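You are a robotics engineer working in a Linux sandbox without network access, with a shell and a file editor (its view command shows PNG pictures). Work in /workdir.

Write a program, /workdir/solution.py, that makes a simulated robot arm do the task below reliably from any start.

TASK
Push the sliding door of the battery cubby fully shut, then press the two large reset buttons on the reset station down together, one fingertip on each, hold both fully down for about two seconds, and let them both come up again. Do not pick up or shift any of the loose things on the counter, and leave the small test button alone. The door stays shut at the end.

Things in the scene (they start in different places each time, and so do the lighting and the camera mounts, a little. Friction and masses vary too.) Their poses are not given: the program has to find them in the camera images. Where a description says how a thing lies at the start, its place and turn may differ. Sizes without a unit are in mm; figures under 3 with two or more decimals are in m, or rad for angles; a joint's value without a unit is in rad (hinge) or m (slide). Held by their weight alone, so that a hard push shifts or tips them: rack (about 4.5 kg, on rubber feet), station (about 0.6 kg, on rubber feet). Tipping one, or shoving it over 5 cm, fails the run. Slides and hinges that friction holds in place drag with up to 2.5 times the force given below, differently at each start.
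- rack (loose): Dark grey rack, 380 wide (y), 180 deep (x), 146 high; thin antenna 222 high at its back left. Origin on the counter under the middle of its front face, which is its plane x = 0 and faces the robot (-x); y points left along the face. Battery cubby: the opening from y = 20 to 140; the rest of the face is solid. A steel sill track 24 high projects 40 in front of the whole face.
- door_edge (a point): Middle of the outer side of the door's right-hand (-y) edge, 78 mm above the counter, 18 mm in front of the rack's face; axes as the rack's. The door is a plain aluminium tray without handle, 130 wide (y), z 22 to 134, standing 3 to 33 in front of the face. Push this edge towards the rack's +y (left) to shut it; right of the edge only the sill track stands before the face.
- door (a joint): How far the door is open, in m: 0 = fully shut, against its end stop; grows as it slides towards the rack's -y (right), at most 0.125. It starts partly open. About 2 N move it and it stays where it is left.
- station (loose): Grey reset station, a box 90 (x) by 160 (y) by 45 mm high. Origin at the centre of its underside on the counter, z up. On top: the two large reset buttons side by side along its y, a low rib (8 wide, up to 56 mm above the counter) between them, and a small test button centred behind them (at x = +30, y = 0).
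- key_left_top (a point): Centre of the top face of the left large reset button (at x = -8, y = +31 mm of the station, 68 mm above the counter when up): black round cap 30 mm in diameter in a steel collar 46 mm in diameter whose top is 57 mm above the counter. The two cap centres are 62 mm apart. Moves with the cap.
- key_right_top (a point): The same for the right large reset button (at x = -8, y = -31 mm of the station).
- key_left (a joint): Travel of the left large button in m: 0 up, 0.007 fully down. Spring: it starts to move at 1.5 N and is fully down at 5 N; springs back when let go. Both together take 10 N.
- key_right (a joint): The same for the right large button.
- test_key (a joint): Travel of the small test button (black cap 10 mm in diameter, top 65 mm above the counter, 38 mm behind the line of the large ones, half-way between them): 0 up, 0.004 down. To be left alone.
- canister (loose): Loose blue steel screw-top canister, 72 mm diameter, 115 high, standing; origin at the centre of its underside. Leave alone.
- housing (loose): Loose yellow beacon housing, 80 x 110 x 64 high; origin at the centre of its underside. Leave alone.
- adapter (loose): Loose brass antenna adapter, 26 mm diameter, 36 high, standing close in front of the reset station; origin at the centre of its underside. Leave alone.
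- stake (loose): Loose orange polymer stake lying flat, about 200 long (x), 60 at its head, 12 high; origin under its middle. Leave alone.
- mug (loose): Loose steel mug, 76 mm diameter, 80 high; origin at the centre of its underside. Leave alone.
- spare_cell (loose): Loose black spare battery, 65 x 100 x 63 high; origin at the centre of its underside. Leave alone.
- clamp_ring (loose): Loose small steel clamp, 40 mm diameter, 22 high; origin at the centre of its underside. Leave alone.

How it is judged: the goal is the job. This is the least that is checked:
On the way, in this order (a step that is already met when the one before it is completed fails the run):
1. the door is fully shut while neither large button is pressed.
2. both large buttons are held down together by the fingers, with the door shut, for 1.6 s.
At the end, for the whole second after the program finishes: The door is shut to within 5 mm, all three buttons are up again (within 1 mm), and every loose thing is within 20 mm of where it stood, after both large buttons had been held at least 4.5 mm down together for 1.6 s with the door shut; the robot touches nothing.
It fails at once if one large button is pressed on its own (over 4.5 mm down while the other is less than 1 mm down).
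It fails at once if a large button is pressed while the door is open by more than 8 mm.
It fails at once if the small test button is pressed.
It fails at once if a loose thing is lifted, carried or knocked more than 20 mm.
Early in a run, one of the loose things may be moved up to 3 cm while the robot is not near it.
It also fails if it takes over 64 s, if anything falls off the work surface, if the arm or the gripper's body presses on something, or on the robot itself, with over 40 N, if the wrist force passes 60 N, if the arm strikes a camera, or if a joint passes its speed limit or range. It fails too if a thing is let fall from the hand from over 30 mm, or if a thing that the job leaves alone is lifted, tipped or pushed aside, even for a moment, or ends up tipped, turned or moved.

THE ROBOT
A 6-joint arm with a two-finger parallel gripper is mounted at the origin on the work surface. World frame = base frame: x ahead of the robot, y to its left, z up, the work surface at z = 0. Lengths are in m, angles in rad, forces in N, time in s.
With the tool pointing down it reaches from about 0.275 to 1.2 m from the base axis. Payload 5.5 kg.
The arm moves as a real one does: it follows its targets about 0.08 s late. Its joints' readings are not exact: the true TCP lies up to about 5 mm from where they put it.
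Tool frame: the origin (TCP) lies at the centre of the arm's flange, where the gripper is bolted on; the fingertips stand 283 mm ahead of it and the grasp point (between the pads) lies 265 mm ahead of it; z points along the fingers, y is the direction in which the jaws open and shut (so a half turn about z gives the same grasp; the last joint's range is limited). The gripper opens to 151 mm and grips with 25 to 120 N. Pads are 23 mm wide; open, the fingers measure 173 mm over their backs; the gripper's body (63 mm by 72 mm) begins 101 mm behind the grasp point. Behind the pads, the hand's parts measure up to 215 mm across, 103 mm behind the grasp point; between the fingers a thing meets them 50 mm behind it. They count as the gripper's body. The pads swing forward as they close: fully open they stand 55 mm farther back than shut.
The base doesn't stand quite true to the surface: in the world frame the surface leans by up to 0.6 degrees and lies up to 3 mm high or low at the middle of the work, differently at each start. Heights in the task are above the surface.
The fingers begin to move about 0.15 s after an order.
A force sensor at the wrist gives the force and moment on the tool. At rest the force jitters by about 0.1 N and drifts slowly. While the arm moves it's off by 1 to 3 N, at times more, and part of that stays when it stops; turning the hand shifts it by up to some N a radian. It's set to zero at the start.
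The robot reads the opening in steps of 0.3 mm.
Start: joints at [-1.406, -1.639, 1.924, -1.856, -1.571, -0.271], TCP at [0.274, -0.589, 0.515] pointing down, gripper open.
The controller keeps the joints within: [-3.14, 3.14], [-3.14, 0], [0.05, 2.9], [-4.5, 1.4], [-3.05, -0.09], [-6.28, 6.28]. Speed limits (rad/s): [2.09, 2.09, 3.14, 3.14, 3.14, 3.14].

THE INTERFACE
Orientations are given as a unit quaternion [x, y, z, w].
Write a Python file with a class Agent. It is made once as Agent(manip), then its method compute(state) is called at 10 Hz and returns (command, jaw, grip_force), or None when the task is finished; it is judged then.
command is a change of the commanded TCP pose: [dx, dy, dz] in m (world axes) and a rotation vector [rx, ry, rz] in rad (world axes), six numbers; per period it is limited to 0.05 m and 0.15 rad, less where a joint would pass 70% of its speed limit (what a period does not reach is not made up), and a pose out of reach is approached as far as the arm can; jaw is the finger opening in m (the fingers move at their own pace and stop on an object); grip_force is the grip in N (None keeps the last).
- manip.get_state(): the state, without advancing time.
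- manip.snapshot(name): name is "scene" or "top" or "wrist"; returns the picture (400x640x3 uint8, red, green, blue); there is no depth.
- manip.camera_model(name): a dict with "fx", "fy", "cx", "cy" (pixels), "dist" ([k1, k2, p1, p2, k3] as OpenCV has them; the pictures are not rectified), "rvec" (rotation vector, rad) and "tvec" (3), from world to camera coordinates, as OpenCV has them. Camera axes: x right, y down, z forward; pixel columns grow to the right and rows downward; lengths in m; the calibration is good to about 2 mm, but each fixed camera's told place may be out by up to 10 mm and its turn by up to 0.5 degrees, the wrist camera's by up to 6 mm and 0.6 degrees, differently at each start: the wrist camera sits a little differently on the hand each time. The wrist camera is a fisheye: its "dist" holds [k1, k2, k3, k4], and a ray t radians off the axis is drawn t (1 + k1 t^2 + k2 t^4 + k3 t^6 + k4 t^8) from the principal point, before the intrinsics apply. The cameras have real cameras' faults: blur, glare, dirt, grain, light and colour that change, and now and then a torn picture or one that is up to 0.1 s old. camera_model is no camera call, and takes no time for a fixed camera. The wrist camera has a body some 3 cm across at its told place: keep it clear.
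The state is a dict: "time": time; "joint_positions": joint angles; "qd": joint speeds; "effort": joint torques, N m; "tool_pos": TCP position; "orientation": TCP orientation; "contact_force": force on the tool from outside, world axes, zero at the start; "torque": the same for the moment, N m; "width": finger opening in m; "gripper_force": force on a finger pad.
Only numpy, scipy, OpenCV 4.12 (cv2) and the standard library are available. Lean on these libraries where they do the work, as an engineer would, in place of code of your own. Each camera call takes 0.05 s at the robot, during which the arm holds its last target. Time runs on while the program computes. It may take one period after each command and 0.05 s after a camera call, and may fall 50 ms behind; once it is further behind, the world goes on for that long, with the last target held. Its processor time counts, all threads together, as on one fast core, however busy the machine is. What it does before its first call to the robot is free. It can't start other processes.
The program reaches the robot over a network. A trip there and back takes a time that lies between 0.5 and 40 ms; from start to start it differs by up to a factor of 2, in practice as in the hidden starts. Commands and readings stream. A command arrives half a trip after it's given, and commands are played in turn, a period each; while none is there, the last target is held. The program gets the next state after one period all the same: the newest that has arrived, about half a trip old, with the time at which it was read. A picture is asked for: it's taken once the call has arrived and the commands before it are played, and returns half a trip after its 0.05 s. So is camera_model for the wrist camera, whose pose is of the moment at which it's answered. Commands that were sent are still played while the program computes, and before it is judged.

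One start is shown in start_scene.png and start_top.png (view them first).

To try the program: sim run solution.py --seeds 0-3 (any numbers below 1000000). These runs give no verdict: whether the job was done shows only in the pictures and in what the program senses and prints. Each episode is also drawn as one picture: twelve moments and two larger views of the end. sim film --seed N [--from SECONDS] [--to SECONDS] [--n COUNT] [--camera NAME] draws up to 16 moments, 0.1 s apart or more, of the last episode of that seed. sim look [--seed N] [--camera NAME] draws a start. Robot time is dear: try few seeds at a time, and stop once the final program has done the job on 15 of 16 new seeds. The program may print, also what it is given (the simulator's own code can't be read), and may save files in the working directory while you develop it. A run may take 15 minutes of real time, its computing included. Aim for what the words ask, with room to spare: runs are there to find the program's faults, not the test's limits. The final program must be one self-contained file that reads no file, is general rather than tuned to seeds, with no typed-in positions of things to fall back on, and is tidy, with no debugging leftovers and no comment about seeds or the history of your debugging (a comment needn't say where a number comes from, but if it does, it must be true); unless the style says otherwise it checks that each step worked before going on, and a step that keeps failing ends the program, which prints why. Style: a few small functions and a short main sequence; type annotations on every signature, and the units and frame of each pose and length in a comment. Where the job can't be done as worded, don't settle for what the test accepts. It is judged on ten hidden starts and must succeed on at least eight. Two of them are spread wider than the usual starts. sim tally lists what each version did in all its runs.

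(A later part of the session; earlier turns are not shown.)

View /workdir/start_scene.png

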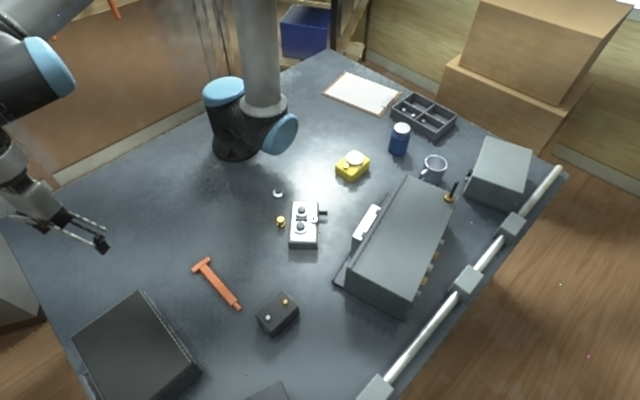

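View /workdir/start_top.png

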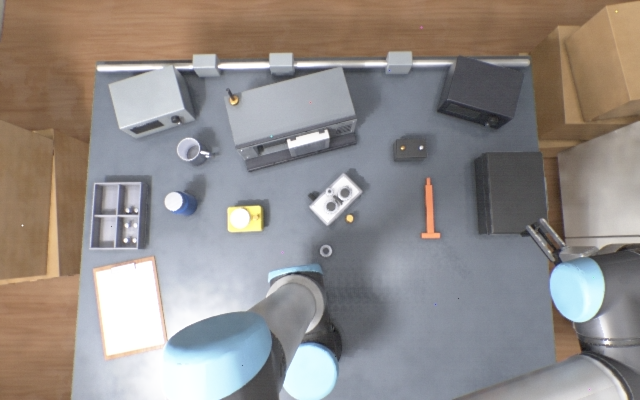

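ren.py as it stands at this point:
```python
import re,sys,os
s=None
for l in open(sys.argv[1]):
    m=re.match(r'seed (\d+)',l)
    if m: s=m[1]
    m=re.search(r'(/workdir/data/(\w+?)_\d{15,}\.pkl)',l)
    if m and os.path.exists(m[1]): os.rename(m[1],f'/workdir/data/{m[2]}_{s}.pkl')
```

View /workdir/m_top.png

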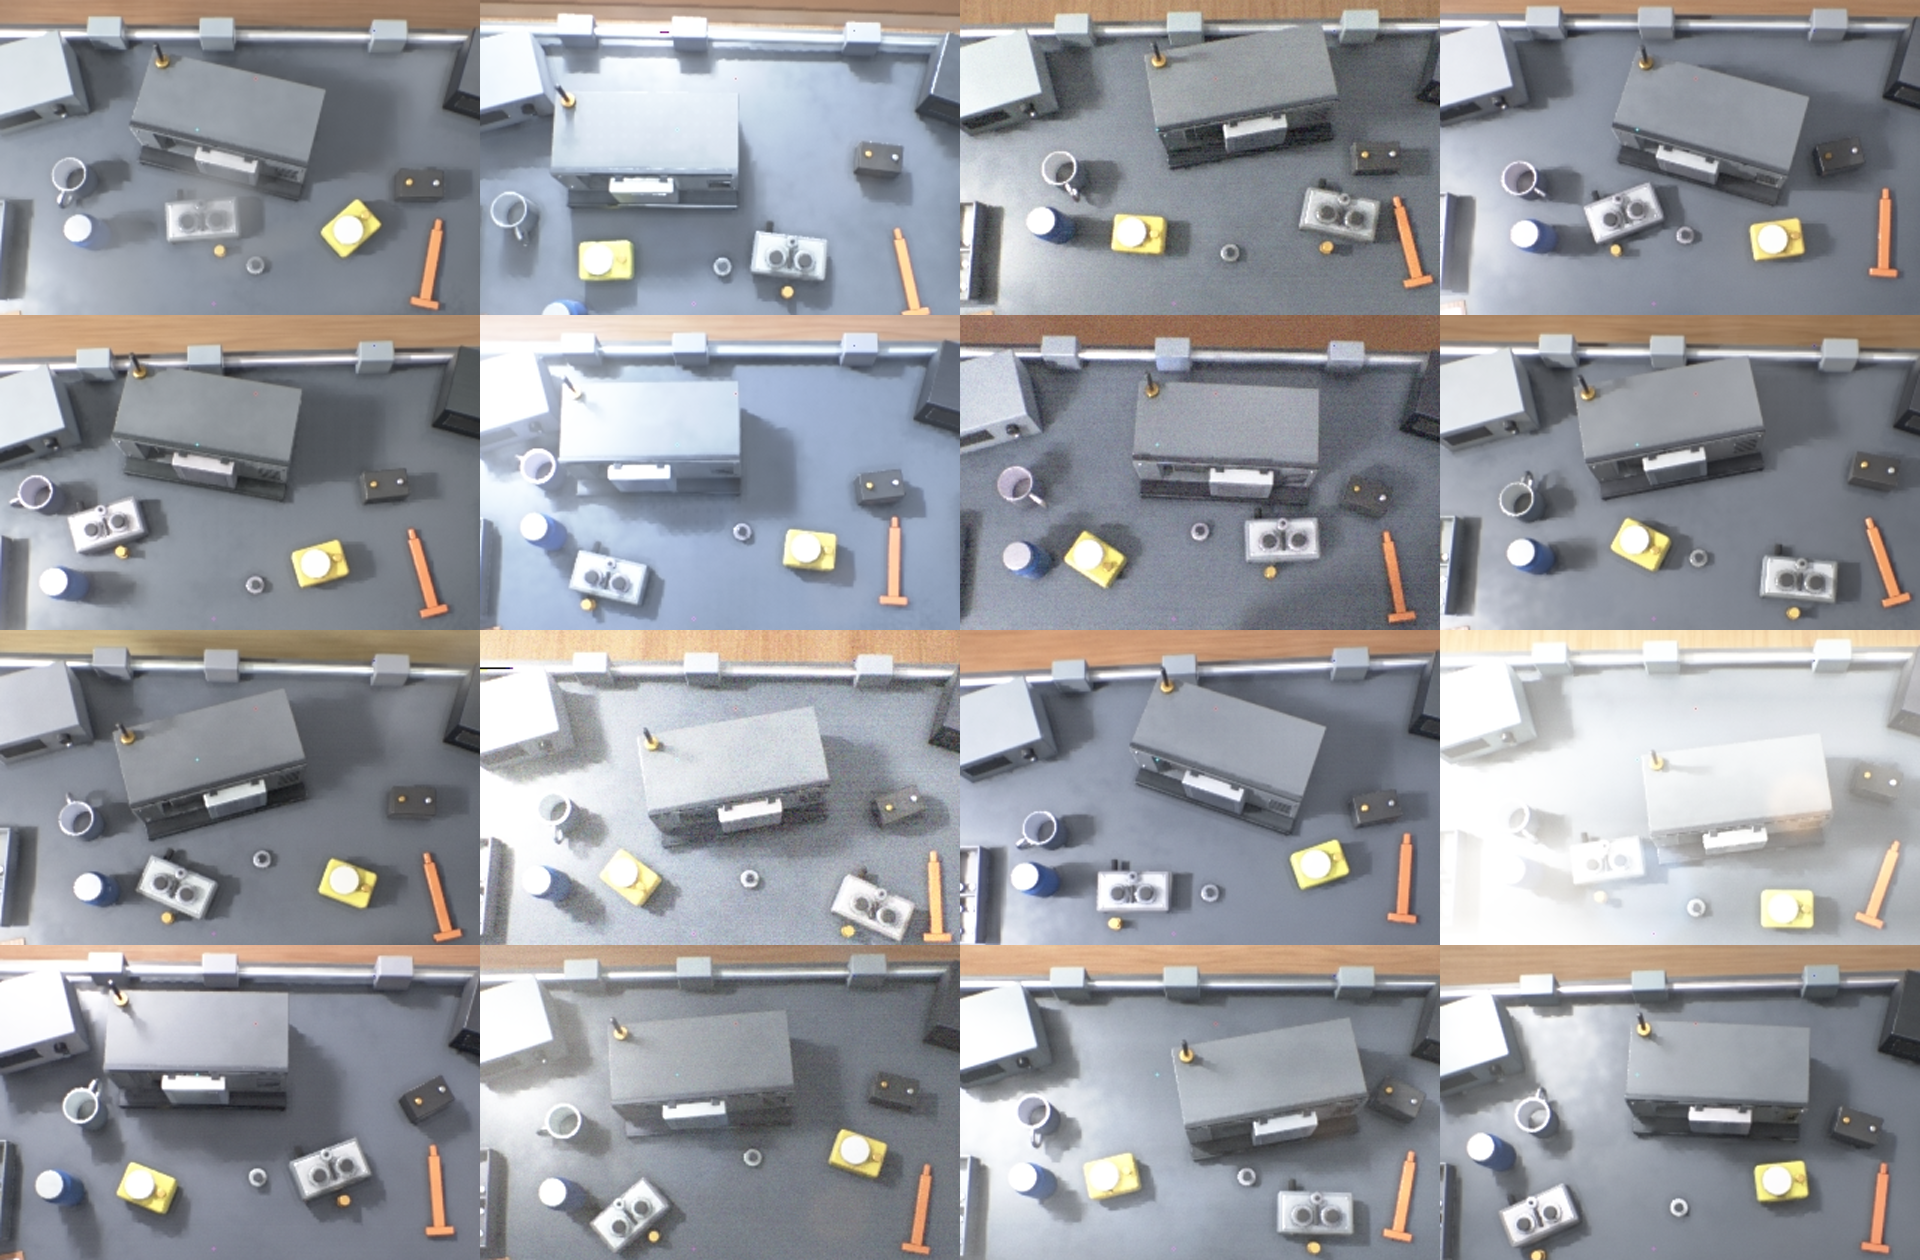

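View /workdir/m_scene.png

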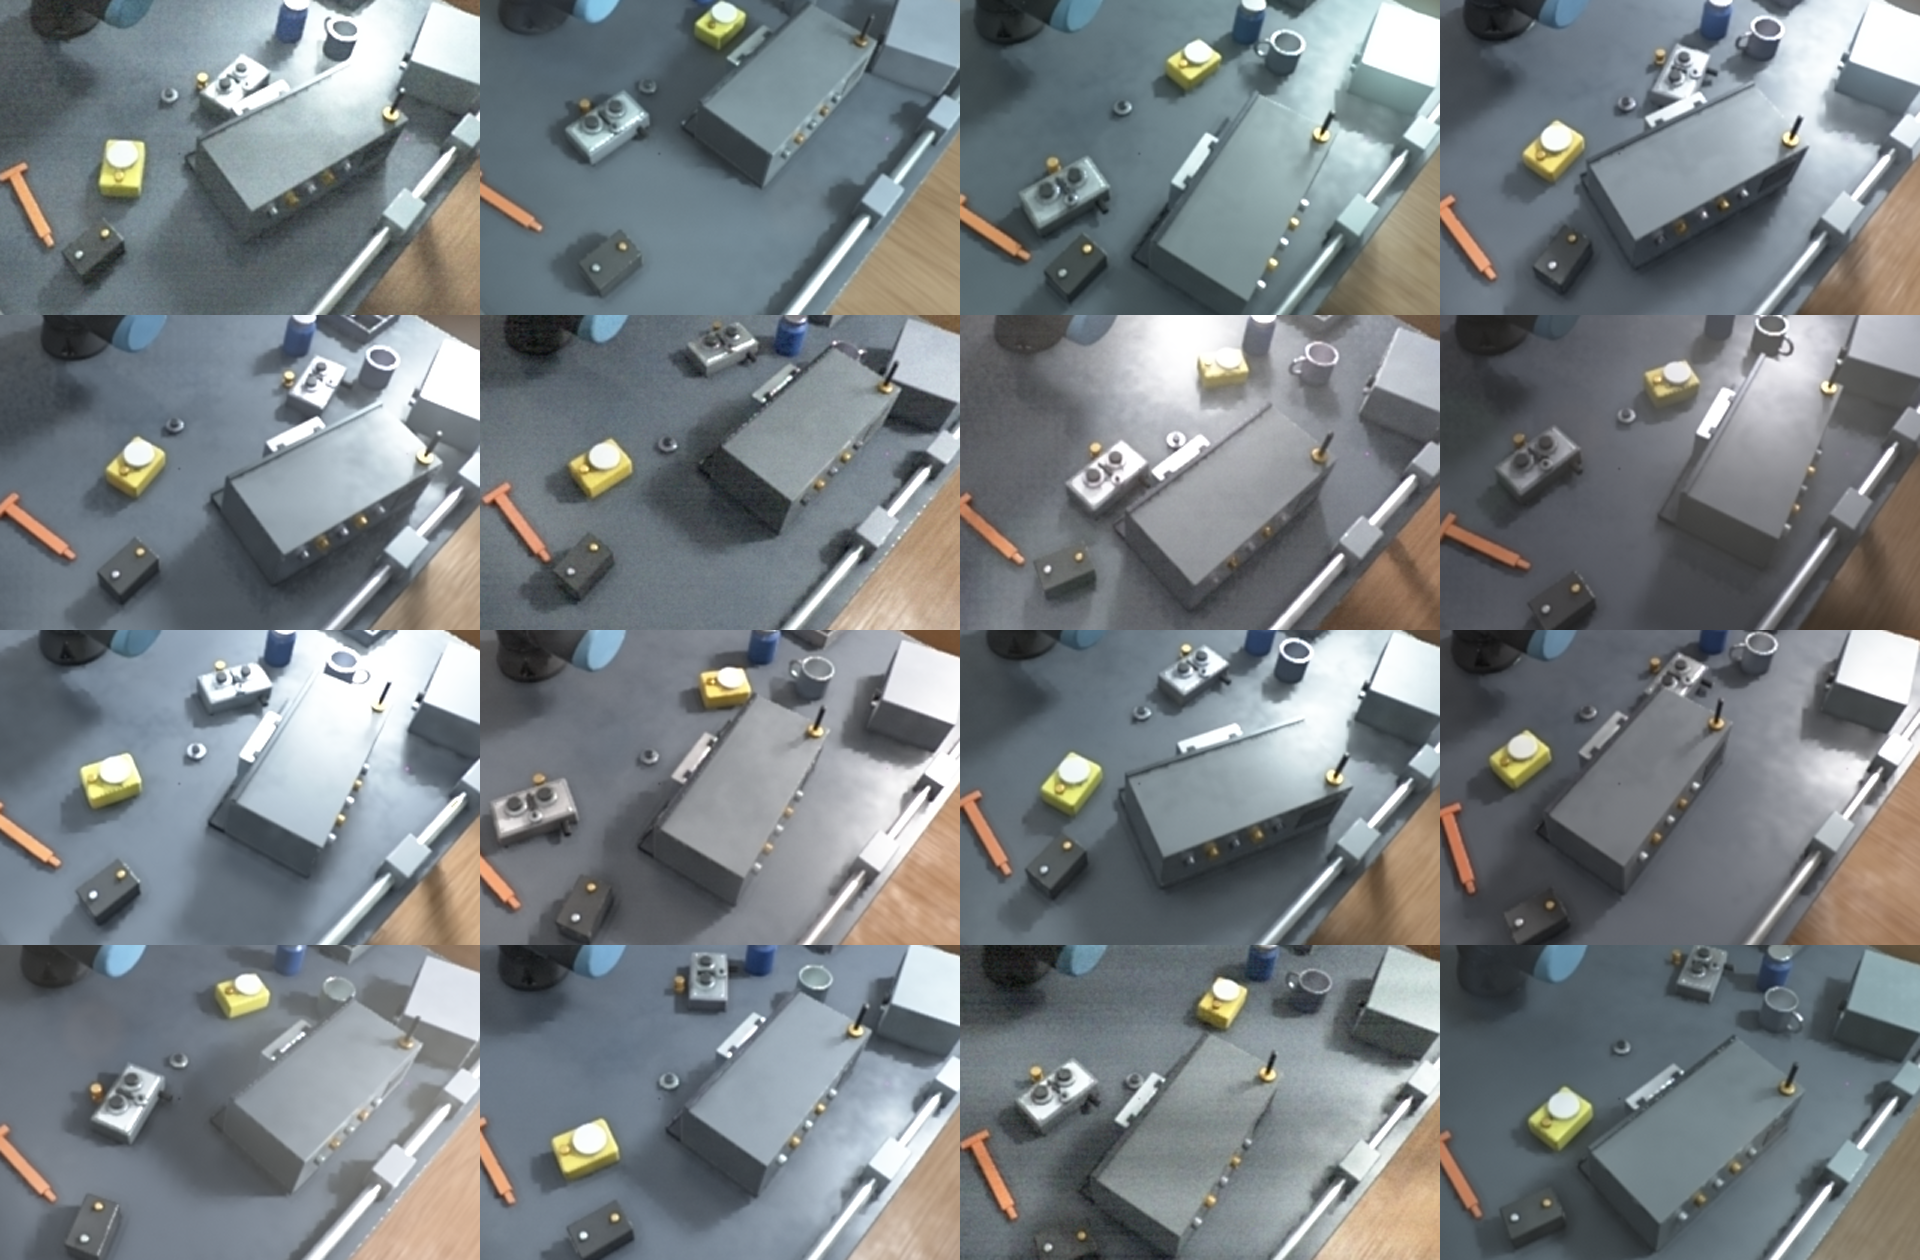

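```bash
cd /workdir; cat > vis.py <<'E'
import cv2, numpy as np
from typing import NamedTuple
from scipy.spatial.transform import Rotation
class View(NamedTuple):
    image: np.ndarray
    model: dict
class Pose(NamedTuple):
    xy: complex
    yaw: float
def line(a,b,z,sign=0,pitch=0.01):
    n=max(2,round(abs(b-a)/pitch))
    return [(a+(b-a)*(i+.5)/n,1j*(b-a)/abs(b-a),z,sign) for i in range(n)]
def rect(x0,x1,y0,y1,z,sign=0,pitch=0.01):
    c=[complex(x0,y0),complex(x1,y0),complex(x1,y1),complex(x0,y1)]
    return [e for i in range(4) for e in line(c[i-1],c[i],z,sign,pitch)]
def circle(c,r,z,sign=0,n=20):
    return [(c+r*u,-u,z,sign) for u in np.exp(2j*np.pi*np.arange(n)/n)]
def rectify(view,corner,size,step,z):
    m=view.model
    K=np.array([[m['fx'],0,m['cx']],[0,m['fy'],m['cy']],[0,0,1]])
    R=Rotation.from_rotvec(m['rvec']).as_matrix()
    H=np.column_stack([R[:,0]*step,R[:,1]*step,R@[corner.real,corner.imag,z]+m['tvec']])
    lens=cv2.fisheye if len(m['dist'])==4 else cv2
    u,v=lens.initUndistortRectifyMap(K,np.asarray(m['dist'],float),np.eye(3),np.linalg.inv(H),(size,size),cv2.CV_32FC1)
    return cv2.remap(view.image,u,v,cv2.INTER_LINEAR,borderMode=cv2.BORDER_REPLICATE)
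def field(im):
    im=cv2.GaussianBlur(im,(0,0),0.8)
    g=cv2.Sobel(im,-1,1,0,scale=1/8)+1j*cv2.Sobel(im,-1,0,1,scale=1/8)
    a=np.abs(g)
    return g/(a+cv2.blur(a,(25,25))+0.3)
def match(views,edges,guess,reach,step,turn,dturn):
    n=round(reach/step); pad=int(max(abs(e[0]) for e in edges)/step)+2
    corner=guess.xy-(n+pad)*step*(1+1j)
    F={}
    for z in {e[2] for e in edges}:
        gs=[field(rectify(v,corner,2*(n+pad)+1,step,z)) for v in views]
        F[z,1]=np.mean(gs,0); F[z,2]=np.mean([g*g/(np.abs(g)+1e-6) for g in gs],0)
    yaws=guess.yaw+np.arange(-turn,turn+1e-6,dturn)
    S=np.zeros((len(yaws),2*n+1,2*n+1),np.float32)
    for s,yaw in zip(S,yaws):
        r=np.exp(1j*yaw)
        for p,nm,z,sign in edges:
            q=p*r/step; i,j=pad+round(q.imag),pad+round(q.real)
            k=1 if sign else 2
            s+=(F[z,k][i:i+2*n+1,j:j+2*n+1]*complex((sign or 1)/(nm*r)**k)).real
    S/=len(edges)
    k,i,j=np.unravel_index(S.argmax(),S.shape)
    return Pose(guess.xy+step*complex(j-n,i-n),yaws[k]),S.max(),S
def project(m,P):
    K=np.array([[m['fx'],0,m['cx']],[0,m['fy'],m['cy']],[0,0,1]])
    lens=cv2.fisheye if len(m['dist'])==4 else cv2
    return lens.projectPoints(np.asarray(P,float).reshape(-1,1,3),np.asarray(m['rvec']),np.asarray(m['tvec']),K,np.asarray(m['dist']))[0].reshape(-1,2)
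def draw(im,m,edges,pose,sc,col=(0,0,255)):
    P=[[(w:=pose.xy+p*np.exp(1j*pose.yaw)).real,w.imag,z] for p,_,z,_ in edges]
    for u in project(m,P): cv2.circle(im,tuple(np.round((u+.5)*sc-.5).astype(int).tolist()),1,col,-1)
def gray(ims): return np.median(np.mean(ims,3,dtype=np.float32),0)
STATION=rect(-.045,.045,-.08,.08,.045)+circle(-.008+.031j,.015,.068,-1)+circle(-.008-.031j,.015,.068,-1)
RACK=rect(0,.18,-.19,.19,.146,0,.015)+line(-.04-.19j,-.04+.19j,.024,0,.015)
E
cat > t1.py <<'E'
from vis import *
import pickle,time
out=[]
for s in range(16):
    D=pickle.load(open(f'data/fix_{s}.pkl','rb'))
    V=[View(gray(D[n][0]),D[n][1]) for n in D]
    im=cv2.resize(D['top'][0][0][...,::-1],None,fx=1.5,fy=1.5)
    msg=f'{s:2d}'
    for M in (RACK,STATION):
        t=time.process_time()
        p,sc,S=match(V,M,Pose(.6+0j,0),.44,.004,.9,.04)
        t=time.process_time()-t
        m=S.max(0); i,j=np.unravel_index(m.argmax(),m.shape); m[max(0,i-6):i+7,max(0,j-6):j+7]=0
        msg+=f' | {p.xy:.3f} {p.yaw:5.2f} sc {sc:.2f} 2nd {m.max():.2f} t {t:.2f}'
        draw(im,D['top'][1],M,p,1.5)
    print(msg); out.append(im[75:390,210:690])
cv2.imwrite('m.png',np.vstack([np.hstack(out[i:i+4]) for i in (0,4,8,12)]))
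E
python3 t1.py
```

View /workdir/m.png

```text
 0 | 0.628+0.088j -0.26 sc 0.46 2nd 0.34 t 0.24 | 0.492+0.120j  0.14 sc 0.42 2nd 0.25 t 0.21
 1 | 0.588+0.164j -0.02 sc 0.34 2nd 0.27 t 0.23 | 0.416-0.120j -0.10 sc 0.30 2nd 0.22 t 0.21
 2 | 0.680-0.044j  0.18 sc 0.39 2nd 0.30 t 0.25 | 0.500-0.240j -0.18 sc 0.52 2nd 0.28 t 0.19
 3 | 0.600-0.012j -0.26 sc 0.52 2nd 0.40 t 0.24 | 0.492+0.152j  0.38 sc 0.48 2nd 0.29 t 0.19
 4 | 0.668+0.104j -0.22 sc 0.51 2nd 0.37 t 0.22 | 0.544+0.324j  0.30 sc 0.49 2nd 0.28 t 0.19
 5 | 0.632+0.164j  0.02 sc 0.50 2nd 0.33 t 0.22 | 0.396+0.268j -0.22 sc 0.46 2nd 0.25 t 0.19
 6 | 0.636-0.024j -0.02 sc 0.46 2nd 0.33 t 0.21 | 0.504-0.152j  0.06 sc 0.60 2nd 0.32 t 0.18
 7 | 0.656+0.064j  0.22 sc 0.45 2nd 0.34 t 0.22 | 0.408-0.204j -0.06 sc 0.51 2nd 0.28 t 0.18
 8 | 0.604+0.076j  0.30 sc 0.36 2nd 0.28 t 0.22 | 0.408+0.176j -0.38 sc 0.36 2nd 0.27 t 0.19
 9 | 0.604+0.008j  0.18 sc 0.39 2nd 0.28 t 0.22 | 0.388-0.284j -0.38 sc 0.48 2nd 0.26 t 0.18
10 | 0.636+0.032j -0.38 sc 0.37 2nd 0.31 t 0.22 | 0.420+0.216j  0.02 sc 0.41 2nd 0.25 t 0.19
11 | 0.508-0.080j  0.10 sc 0.34 2nd 0.28 t 0.23 | 0.444+0.216j  0.18 sc 0.31 2nd 0.24 t 0.20
12 | 0.668+0.140j -0.06 sc 0.36 2nd 0.30 t 0.22 | 0.484-0.156j  0.34 sc 0.37 2nd 0.22 t 0.19
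13 | 0.612+0.068j  0.06 sc 0.38 2nd 0.30 t 0.20 | 0.384+0.248j  0.74 sc 0.39 2nd 0.26 t 0.19
14 | 0.592-0.096j  0.18 sc 0.42 2nd 0.30 t 0.22 | 0.404-0.192j -0.02 sc 0.53 2nd 0.30 t 0.19
15 | 0.624-0.048j -0.06 sc 0.40 2nd 0.31 t 0.21 | 0.408+0.352j  0.38 sc 0.51 2nd 0.25 t 0.18
```

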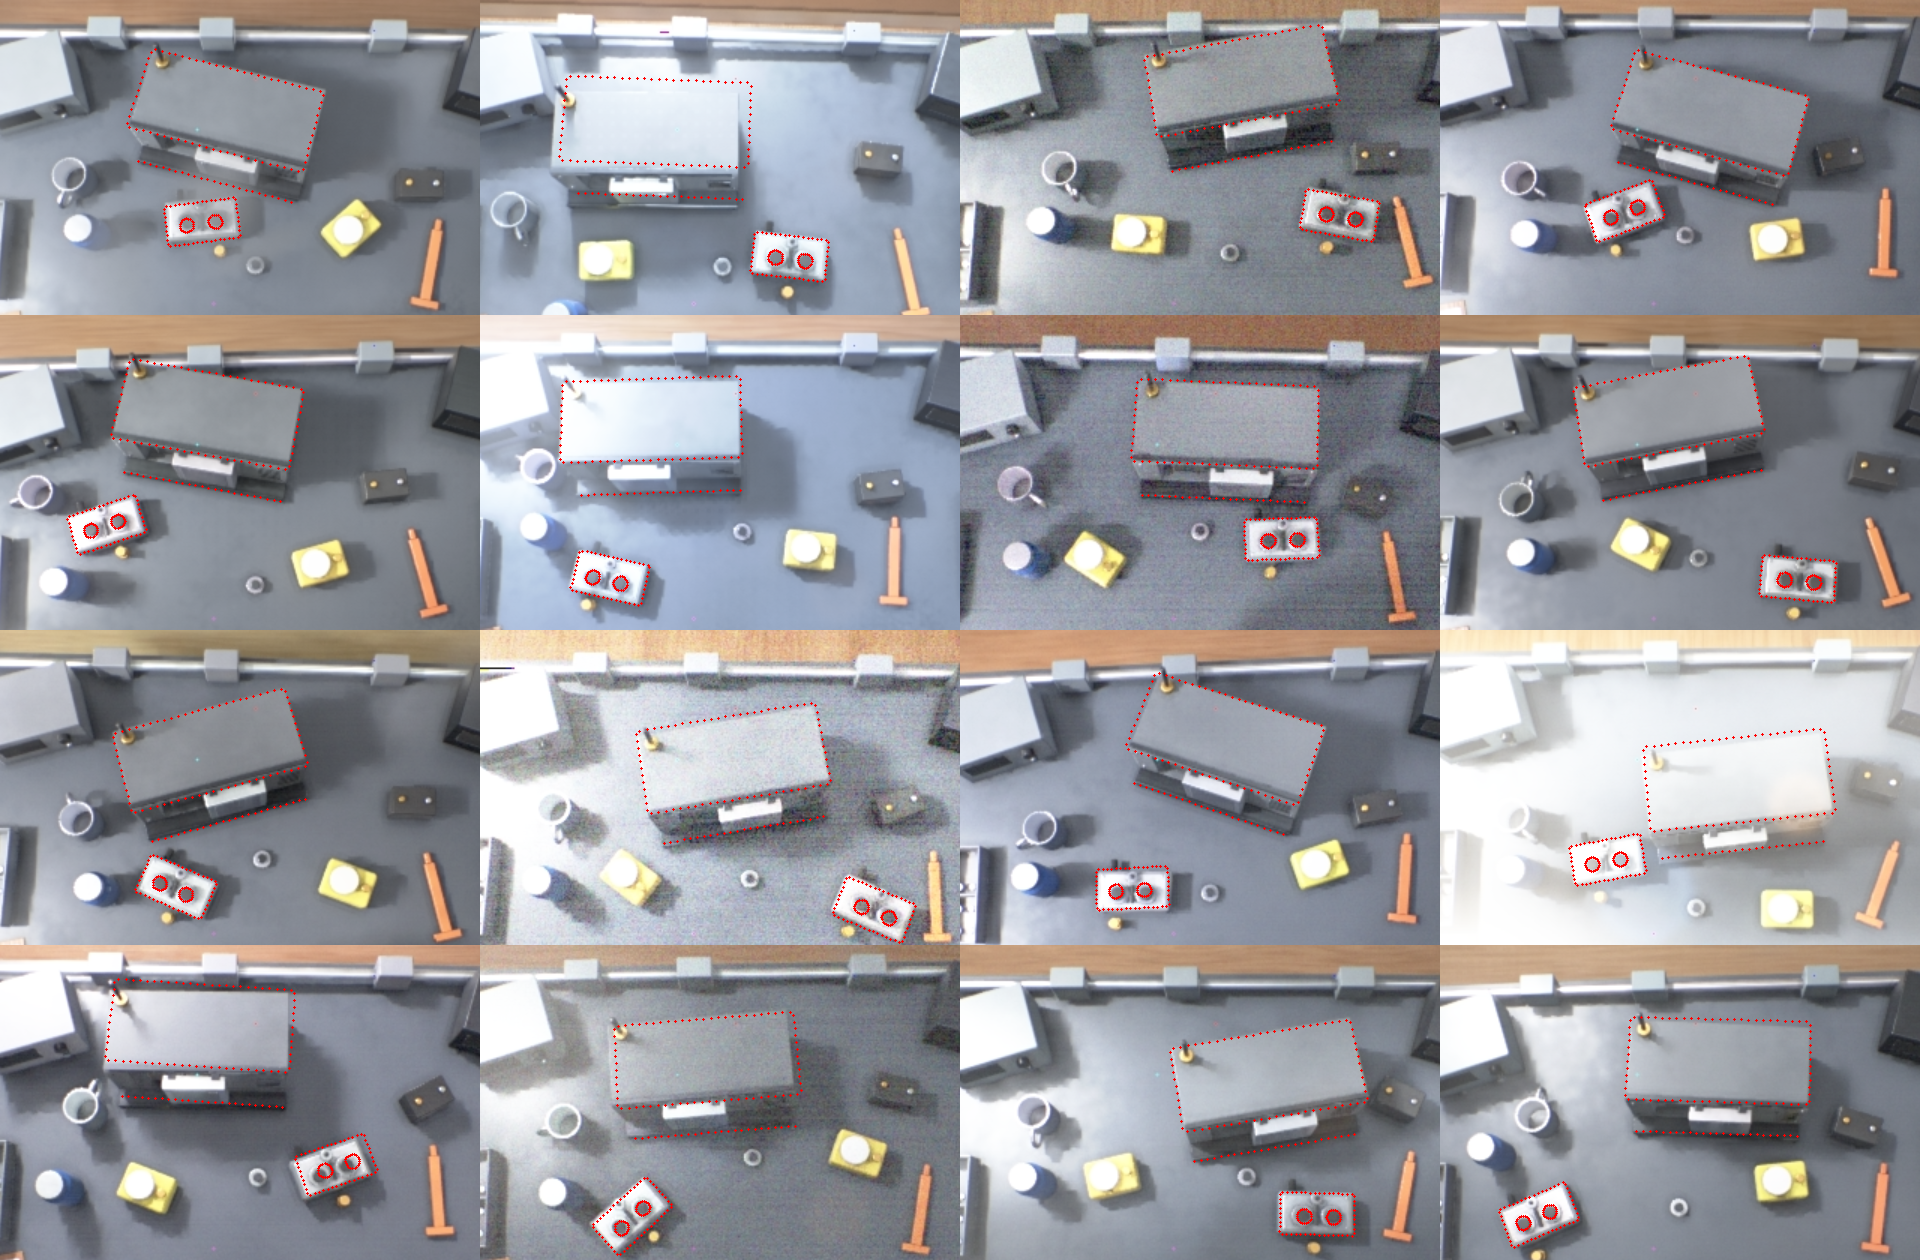

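```bash
cd /workdir; (cat vis.py; cat <<'E'
import pickle,time
def down(yaw): return Rotation.from_euler('xz',[np.pi,yaw])
class Agent:
    def __init__(s,m): s.m=m; s.g=None
    def compute(s,st):
        s.st=st
        if s.g is None:
            s.p=np.array(st['tool_pos']); s.r=Rotation.from_quat(st['orientation']); s.g=s.main(); s.jaw=0
        return next(s.g,None)
    def move(s,xy,z,r):
        p=np.array([xy.real,xy.imag,z]); d=np.r_[p-s.p,(r*s.r.inv()).as_rotvec()]
        n=int(max(6,np.linalg.norm(d[:3])/.022,np.linalg.norm(d[3:])/.07))
        for f in np.diff((1-np.cos(np.linspace(0,np.pi,n+1)))/2): yield d*f,s.jaw,40
        s.p,s.r=p,r
        for _ in range(4): yield np.zeros(6),s.jaw,40
    def shot(s,name):
        s.D[name]=([s.m.snapshot('wrist') for _ in range(3)],s.m.camera_model('wrist'),s.st)
        print(name,round(s.st['time'],1),np.round(s.st['tool_pos']-s.p,4),s.st['width'],np.round(s.st['contact_force'],1))
    def main(s):
        s.D=D={n:([s.m.snapshot(n) for _ in range(3)],s.m.camera_model(n)) for n in ('top','scene')}
        V=[View(gray(D[n][0]),D[n][1]) for n in D]
        rack=match(V,RACK,Pose(.6+0j,0),.44,.004,.9,.04)[0]; stn=match(V,STATION,Pose(.6+0j,0),.44,.004,.9,.04)[0]
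        D['rack']=tuple(rack); D['stn']=tuple(stn)
        at=lambda P,p:P.xy+p*np.exp(1j*P.yaw)
        yield from s.move(at(rack,-.16),.52,down(rack.yaw)); s.shot('r0')
        s.jaw=.15
        yield from s.move(at(rack,-.10),.47,down(rack.yaw)); s.shot('r1')
        s.jaw=.051
        yield from s.move(at(stn,-.06),.47,down(stn.yaw)); s.shot('s0')
        yield from s.move(at(stn,-.008),.40,down(stn.yaw)); s.shot('s1')
        f=f'/workdir/data/wr_{time.time_ns()}.pkl'
        pickle.dump(D,open(f,'wb')); print(f)
E
) > probe2.py; sim run probe2.py --seeds 0-2 | tee log2.txt; python3 ren.py log2.txt; python3 -c "
import cv2,numpy as np,pickle
Ds=[pickle.load(open(f'data/wr_{i}.pkl','rb')) for i in range(3)]
cv2.imwrite('m.png',np.vstack([np.hstack([D[k][0][2][...,::-1] for D in Ds]) for k in ('r0','r1','s0','s1')]))"
```

View /workdir/m.png

```text
seed 0: ran (10.23 s, 0.43 s of it while the program computed)
  peaks (forces smoothed over 0.04 s; joint_speed as a share of its limit): {'wrist_N': 2.19, 'joint_speed': 0.38}
  printed:
    r0 4.7 [ 0.  0. -0.] 0.0 [-7.2 -1.9 -0.1]
    r1 6.0 [ 0. -0. -0.] 0.12737600000000002 [-7.2 -1.7  0.2]
    s0 7.3 [-0.  0.  0.] 0.051072000000000006 [-9.4 -4.2 -0.2]
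    s1 8.6 [ 0. -0. -0.] 0.051072000000000006 [-9.4 -4.5  0.2]
    /workdir/data/wr_1799215343247613407.pkl
seed 1: ran (11.17 s, 0.4 s of it while the program computed)
  peaks (forces smoothed over 0.04 s; joint_speed as a share of its limit): {'wrist_N': 1.87, 'joint_speed': 0.43}
  printed:
    r0 4.8 [-0.  0. -0.] 0.0 [ 2.3  5.9 -0.2]
    r1 6.1 [ 0. -0. -0.] 0.12737600000000002 [2.2 5.8 0.1]
    s0 8.2 [-0. -0.  0.] 0.051072000000000006 [ 2.5  5.4 -0.1]
    s1 9.5 [ 0.  0. -0.] 0.051072000000000006 [ 2.3  5.5 -0.1]
    /workdir/data/wr_1799215344130103414.pkl
seed 2: ran (9.59 s, 0.41 s of it while the program computed)
  peaks (forces smoothed over 0.04 s; joint_speed as a share of its limit): {'wrist_N': 2.46, 'joint_speed': 0.35}
  printed:
    r0 3.9 [ 0.  0. -0.] 0.0 [-0.5  2.4  0.1]
    r1 5.2 [ 0.  0. -0.] 0.128592 [-0.6  2.4  0.2]
    s0 6.7 [-0. -0.  0.] 0.051072000000000006 [-0.2  2.   0. ]
    s1 8.0 [ 0. -0. -0.] 0.051072000000000006 [ 0.1  1.8 -0. ]
    /workdir/data/wr_1799215342214258699.pkl
seed 0 drawn, picture: /workdir/pics/film_20_0.png
seed 1 drawn, picture: /workdir/pics/film_20_1.png
seed 2 drawn, picture: /workdir/pics/film_20_2.png
3 run
```

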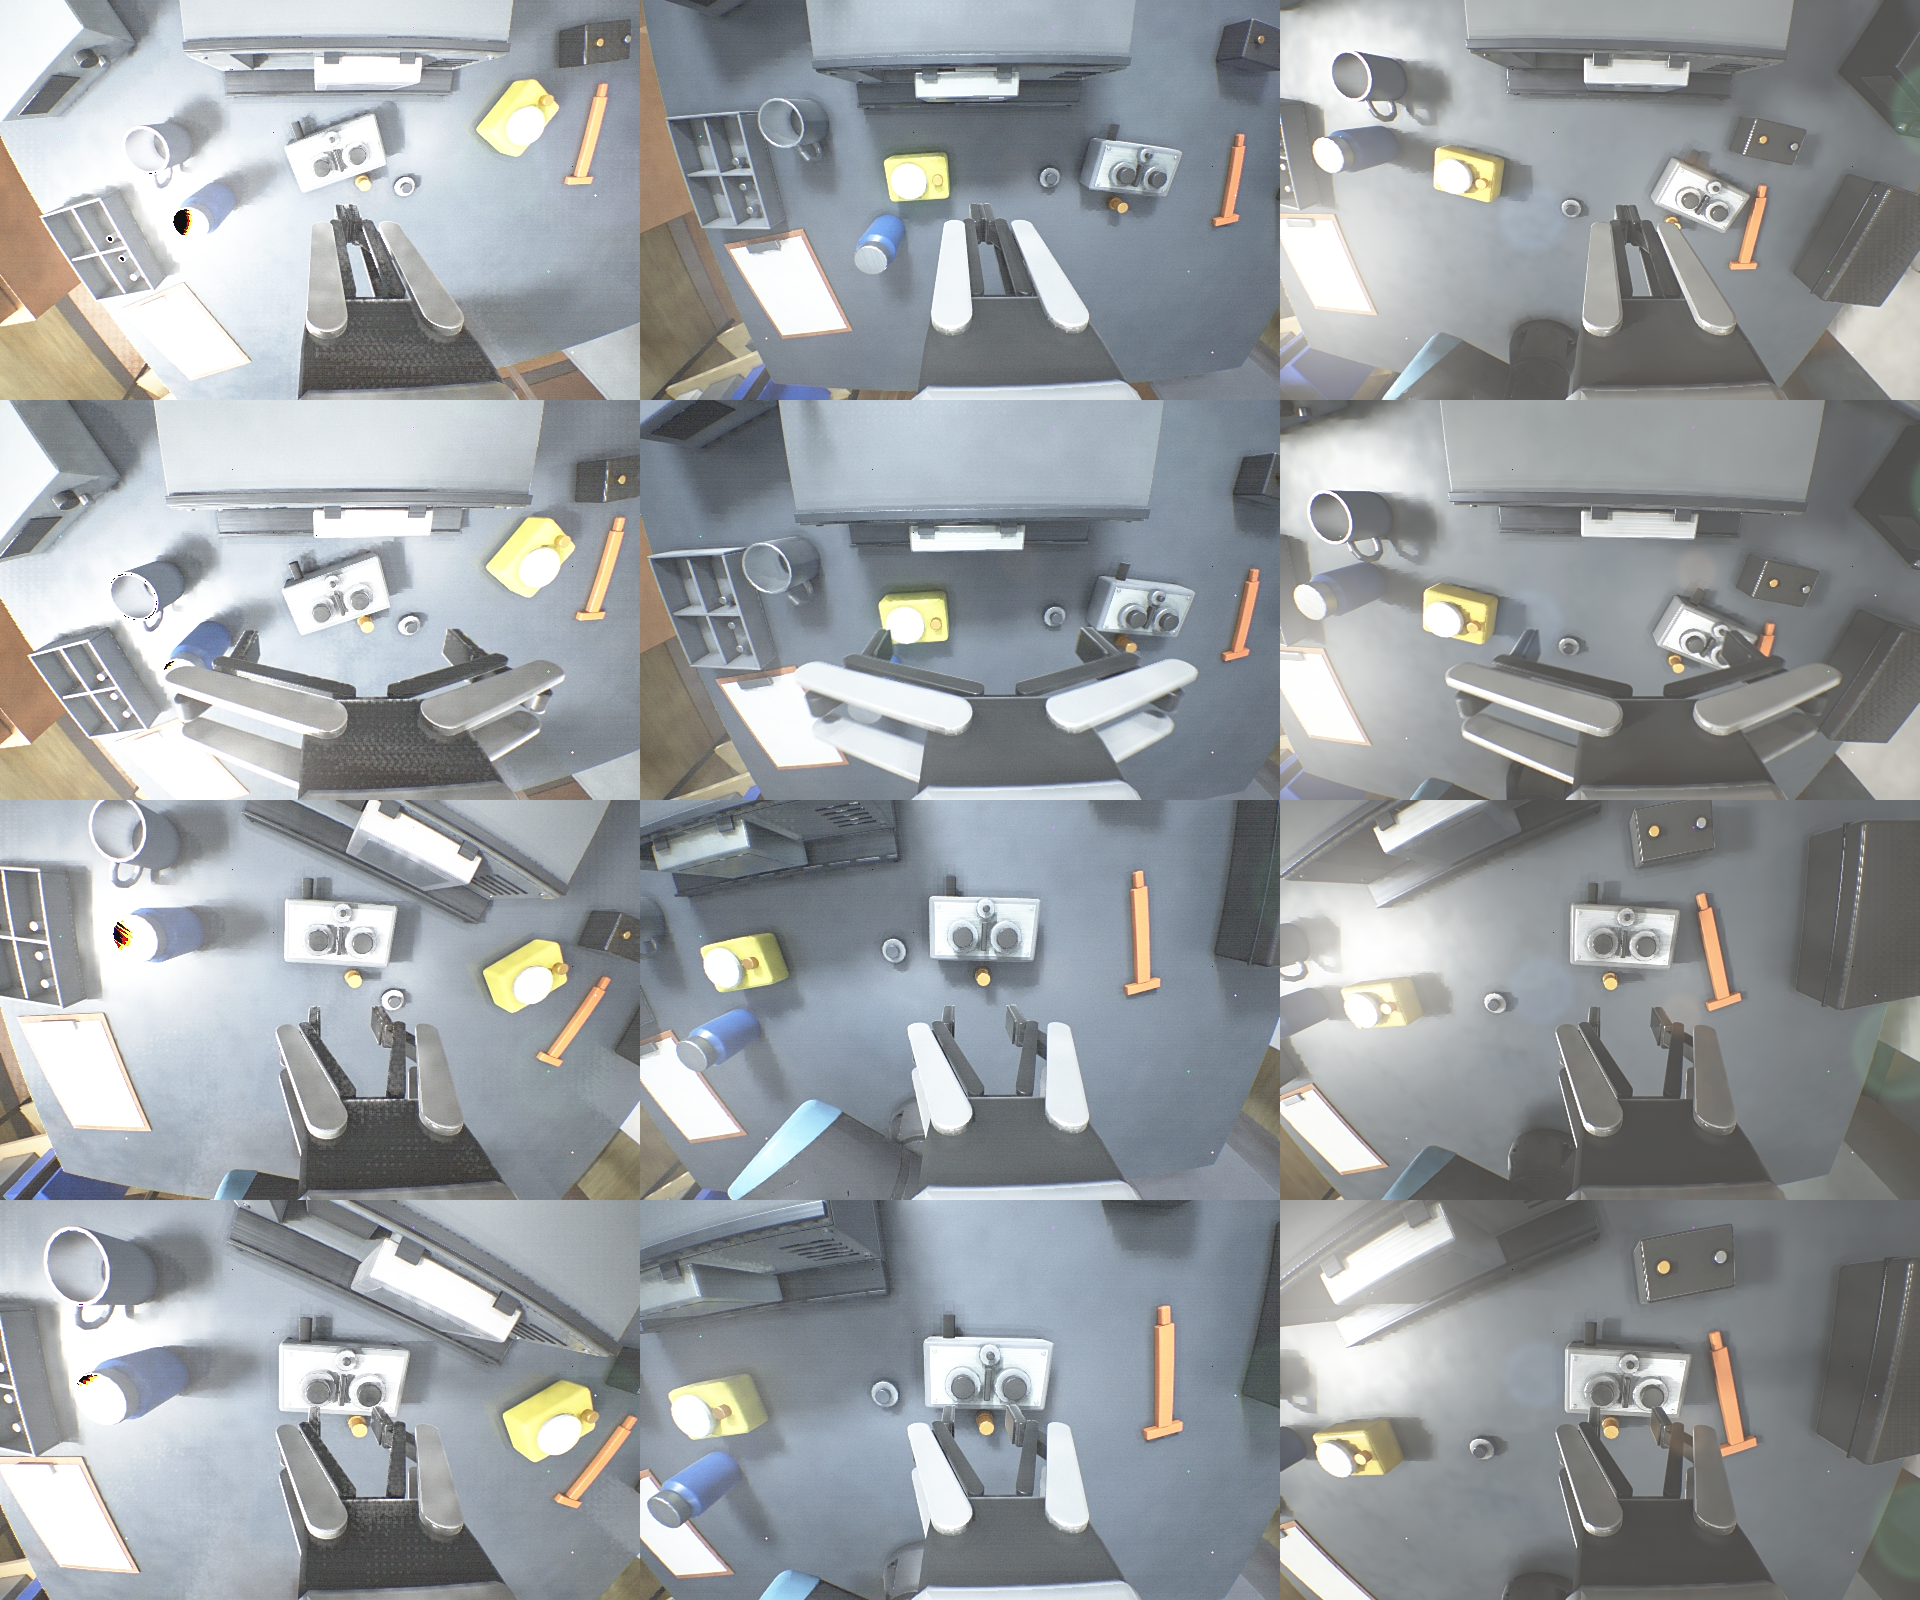

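```bash
cd /workdir; cat > t2.py <<'E'
from vis import *
import pickle
def local(ims,m,P,z,x0,x1,y0,y1,st=.0005):
    X,Y=np.meshgrid(np.arange(x1,x0,-st),np.arange(y1,y0,-st),indexing='ij')
    w=P.xy+(X+1j*Y)*np.exp(1j*P.yaw)
    uv=project(m,np.stack([w.real,w.imag,0*X+z],-1)).reshape(*X.shape,2).astype('f4')
    o=cv2.remap(np.median(ims,0).astype('u1')[...,::-1],uv,None,cv2.INTER_CUBIC)
    return o,lambda x,y:(round((y1-y)/st),round((x1-x)/st))
DOOR=line(-.033+.065j,-.033-.065j,.134,1,.005)+line(-.033-.065j,-.008-.065j,.134,1,.003)+line(-.008+.065j,-.033+.065j,.134,1,.003)
if __name__=='__main__':
  rows=[]
  for s in range(3):
    D=pickle.load(open(f'data/wr_{s}.pkl','rb')); P=Pose(*D['rack'])
    v=View(gray(D['r1'][0]),D['r1'][1])
    d,sc,_=match([v],DOOR,P,.1,.001,.1,.005); l=(d.xy-P.xy)/np.exp(1j*d.yaw); print(P,d,sc,l)
    Q=Pose(d.xy-1j*l.imag*np.exp(1j*d.yaw),d.yaw)
    row=[]
    for k in ('r0','r1'):
        o,f=local(*D[k][:2],Q,.134,-.09,.08,-.23,.23)
        for x in (-.033,-.003):
            for y in (-.065,.065): cv2.circle(o,f(x,y+l.imag),2,(0,0,255),-1)
        o2,f=local(*D[k][:2],Q,.146,-.04,.05,-.23,.23)
        for x in (0,.02,.04):
            for y in (-.19,.19): cv2.circle(o2,f(x,y),2,(0,0,255),-1)
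        row.append(np.vstack([o,o2]))
    rows.append(np.hstack(row))
  cv2.imwrite('m.png',np.vstack(rows))
E
python3 t2.py
```

View /workdir/m.png

View /workdir/pics/film_20_0.png

```text
Pose(xy=(0.628+0.088j), yaw=np.float64(-0.25999999999999945)) Pose(xy=(0.62+0.05499999999999999j), yaw=np.float64(-0.23499999999999935)) 0.73665595 (-9.62962087514192e-05-0.033955717148076554j)
Pose(xy=(0.588+0.164j), yaw=np.float64(-0.01999999999999924)) Pose(xy=(0.573+0.181j), yaw=np.float64(8.604228440844963e-16)) 0.8300915 (-0.015+0.017j)
Pose(xy=(0.6799999999999999-0.044j), yaw=np.float64(0.18000000000000094)) Pose(xy=(0.6829999999999999-0.063j), yaw=np.float64(0.160000000000001)) 0.83693796 (-6.536407554380963e-05-0.019235273003979654j)
```

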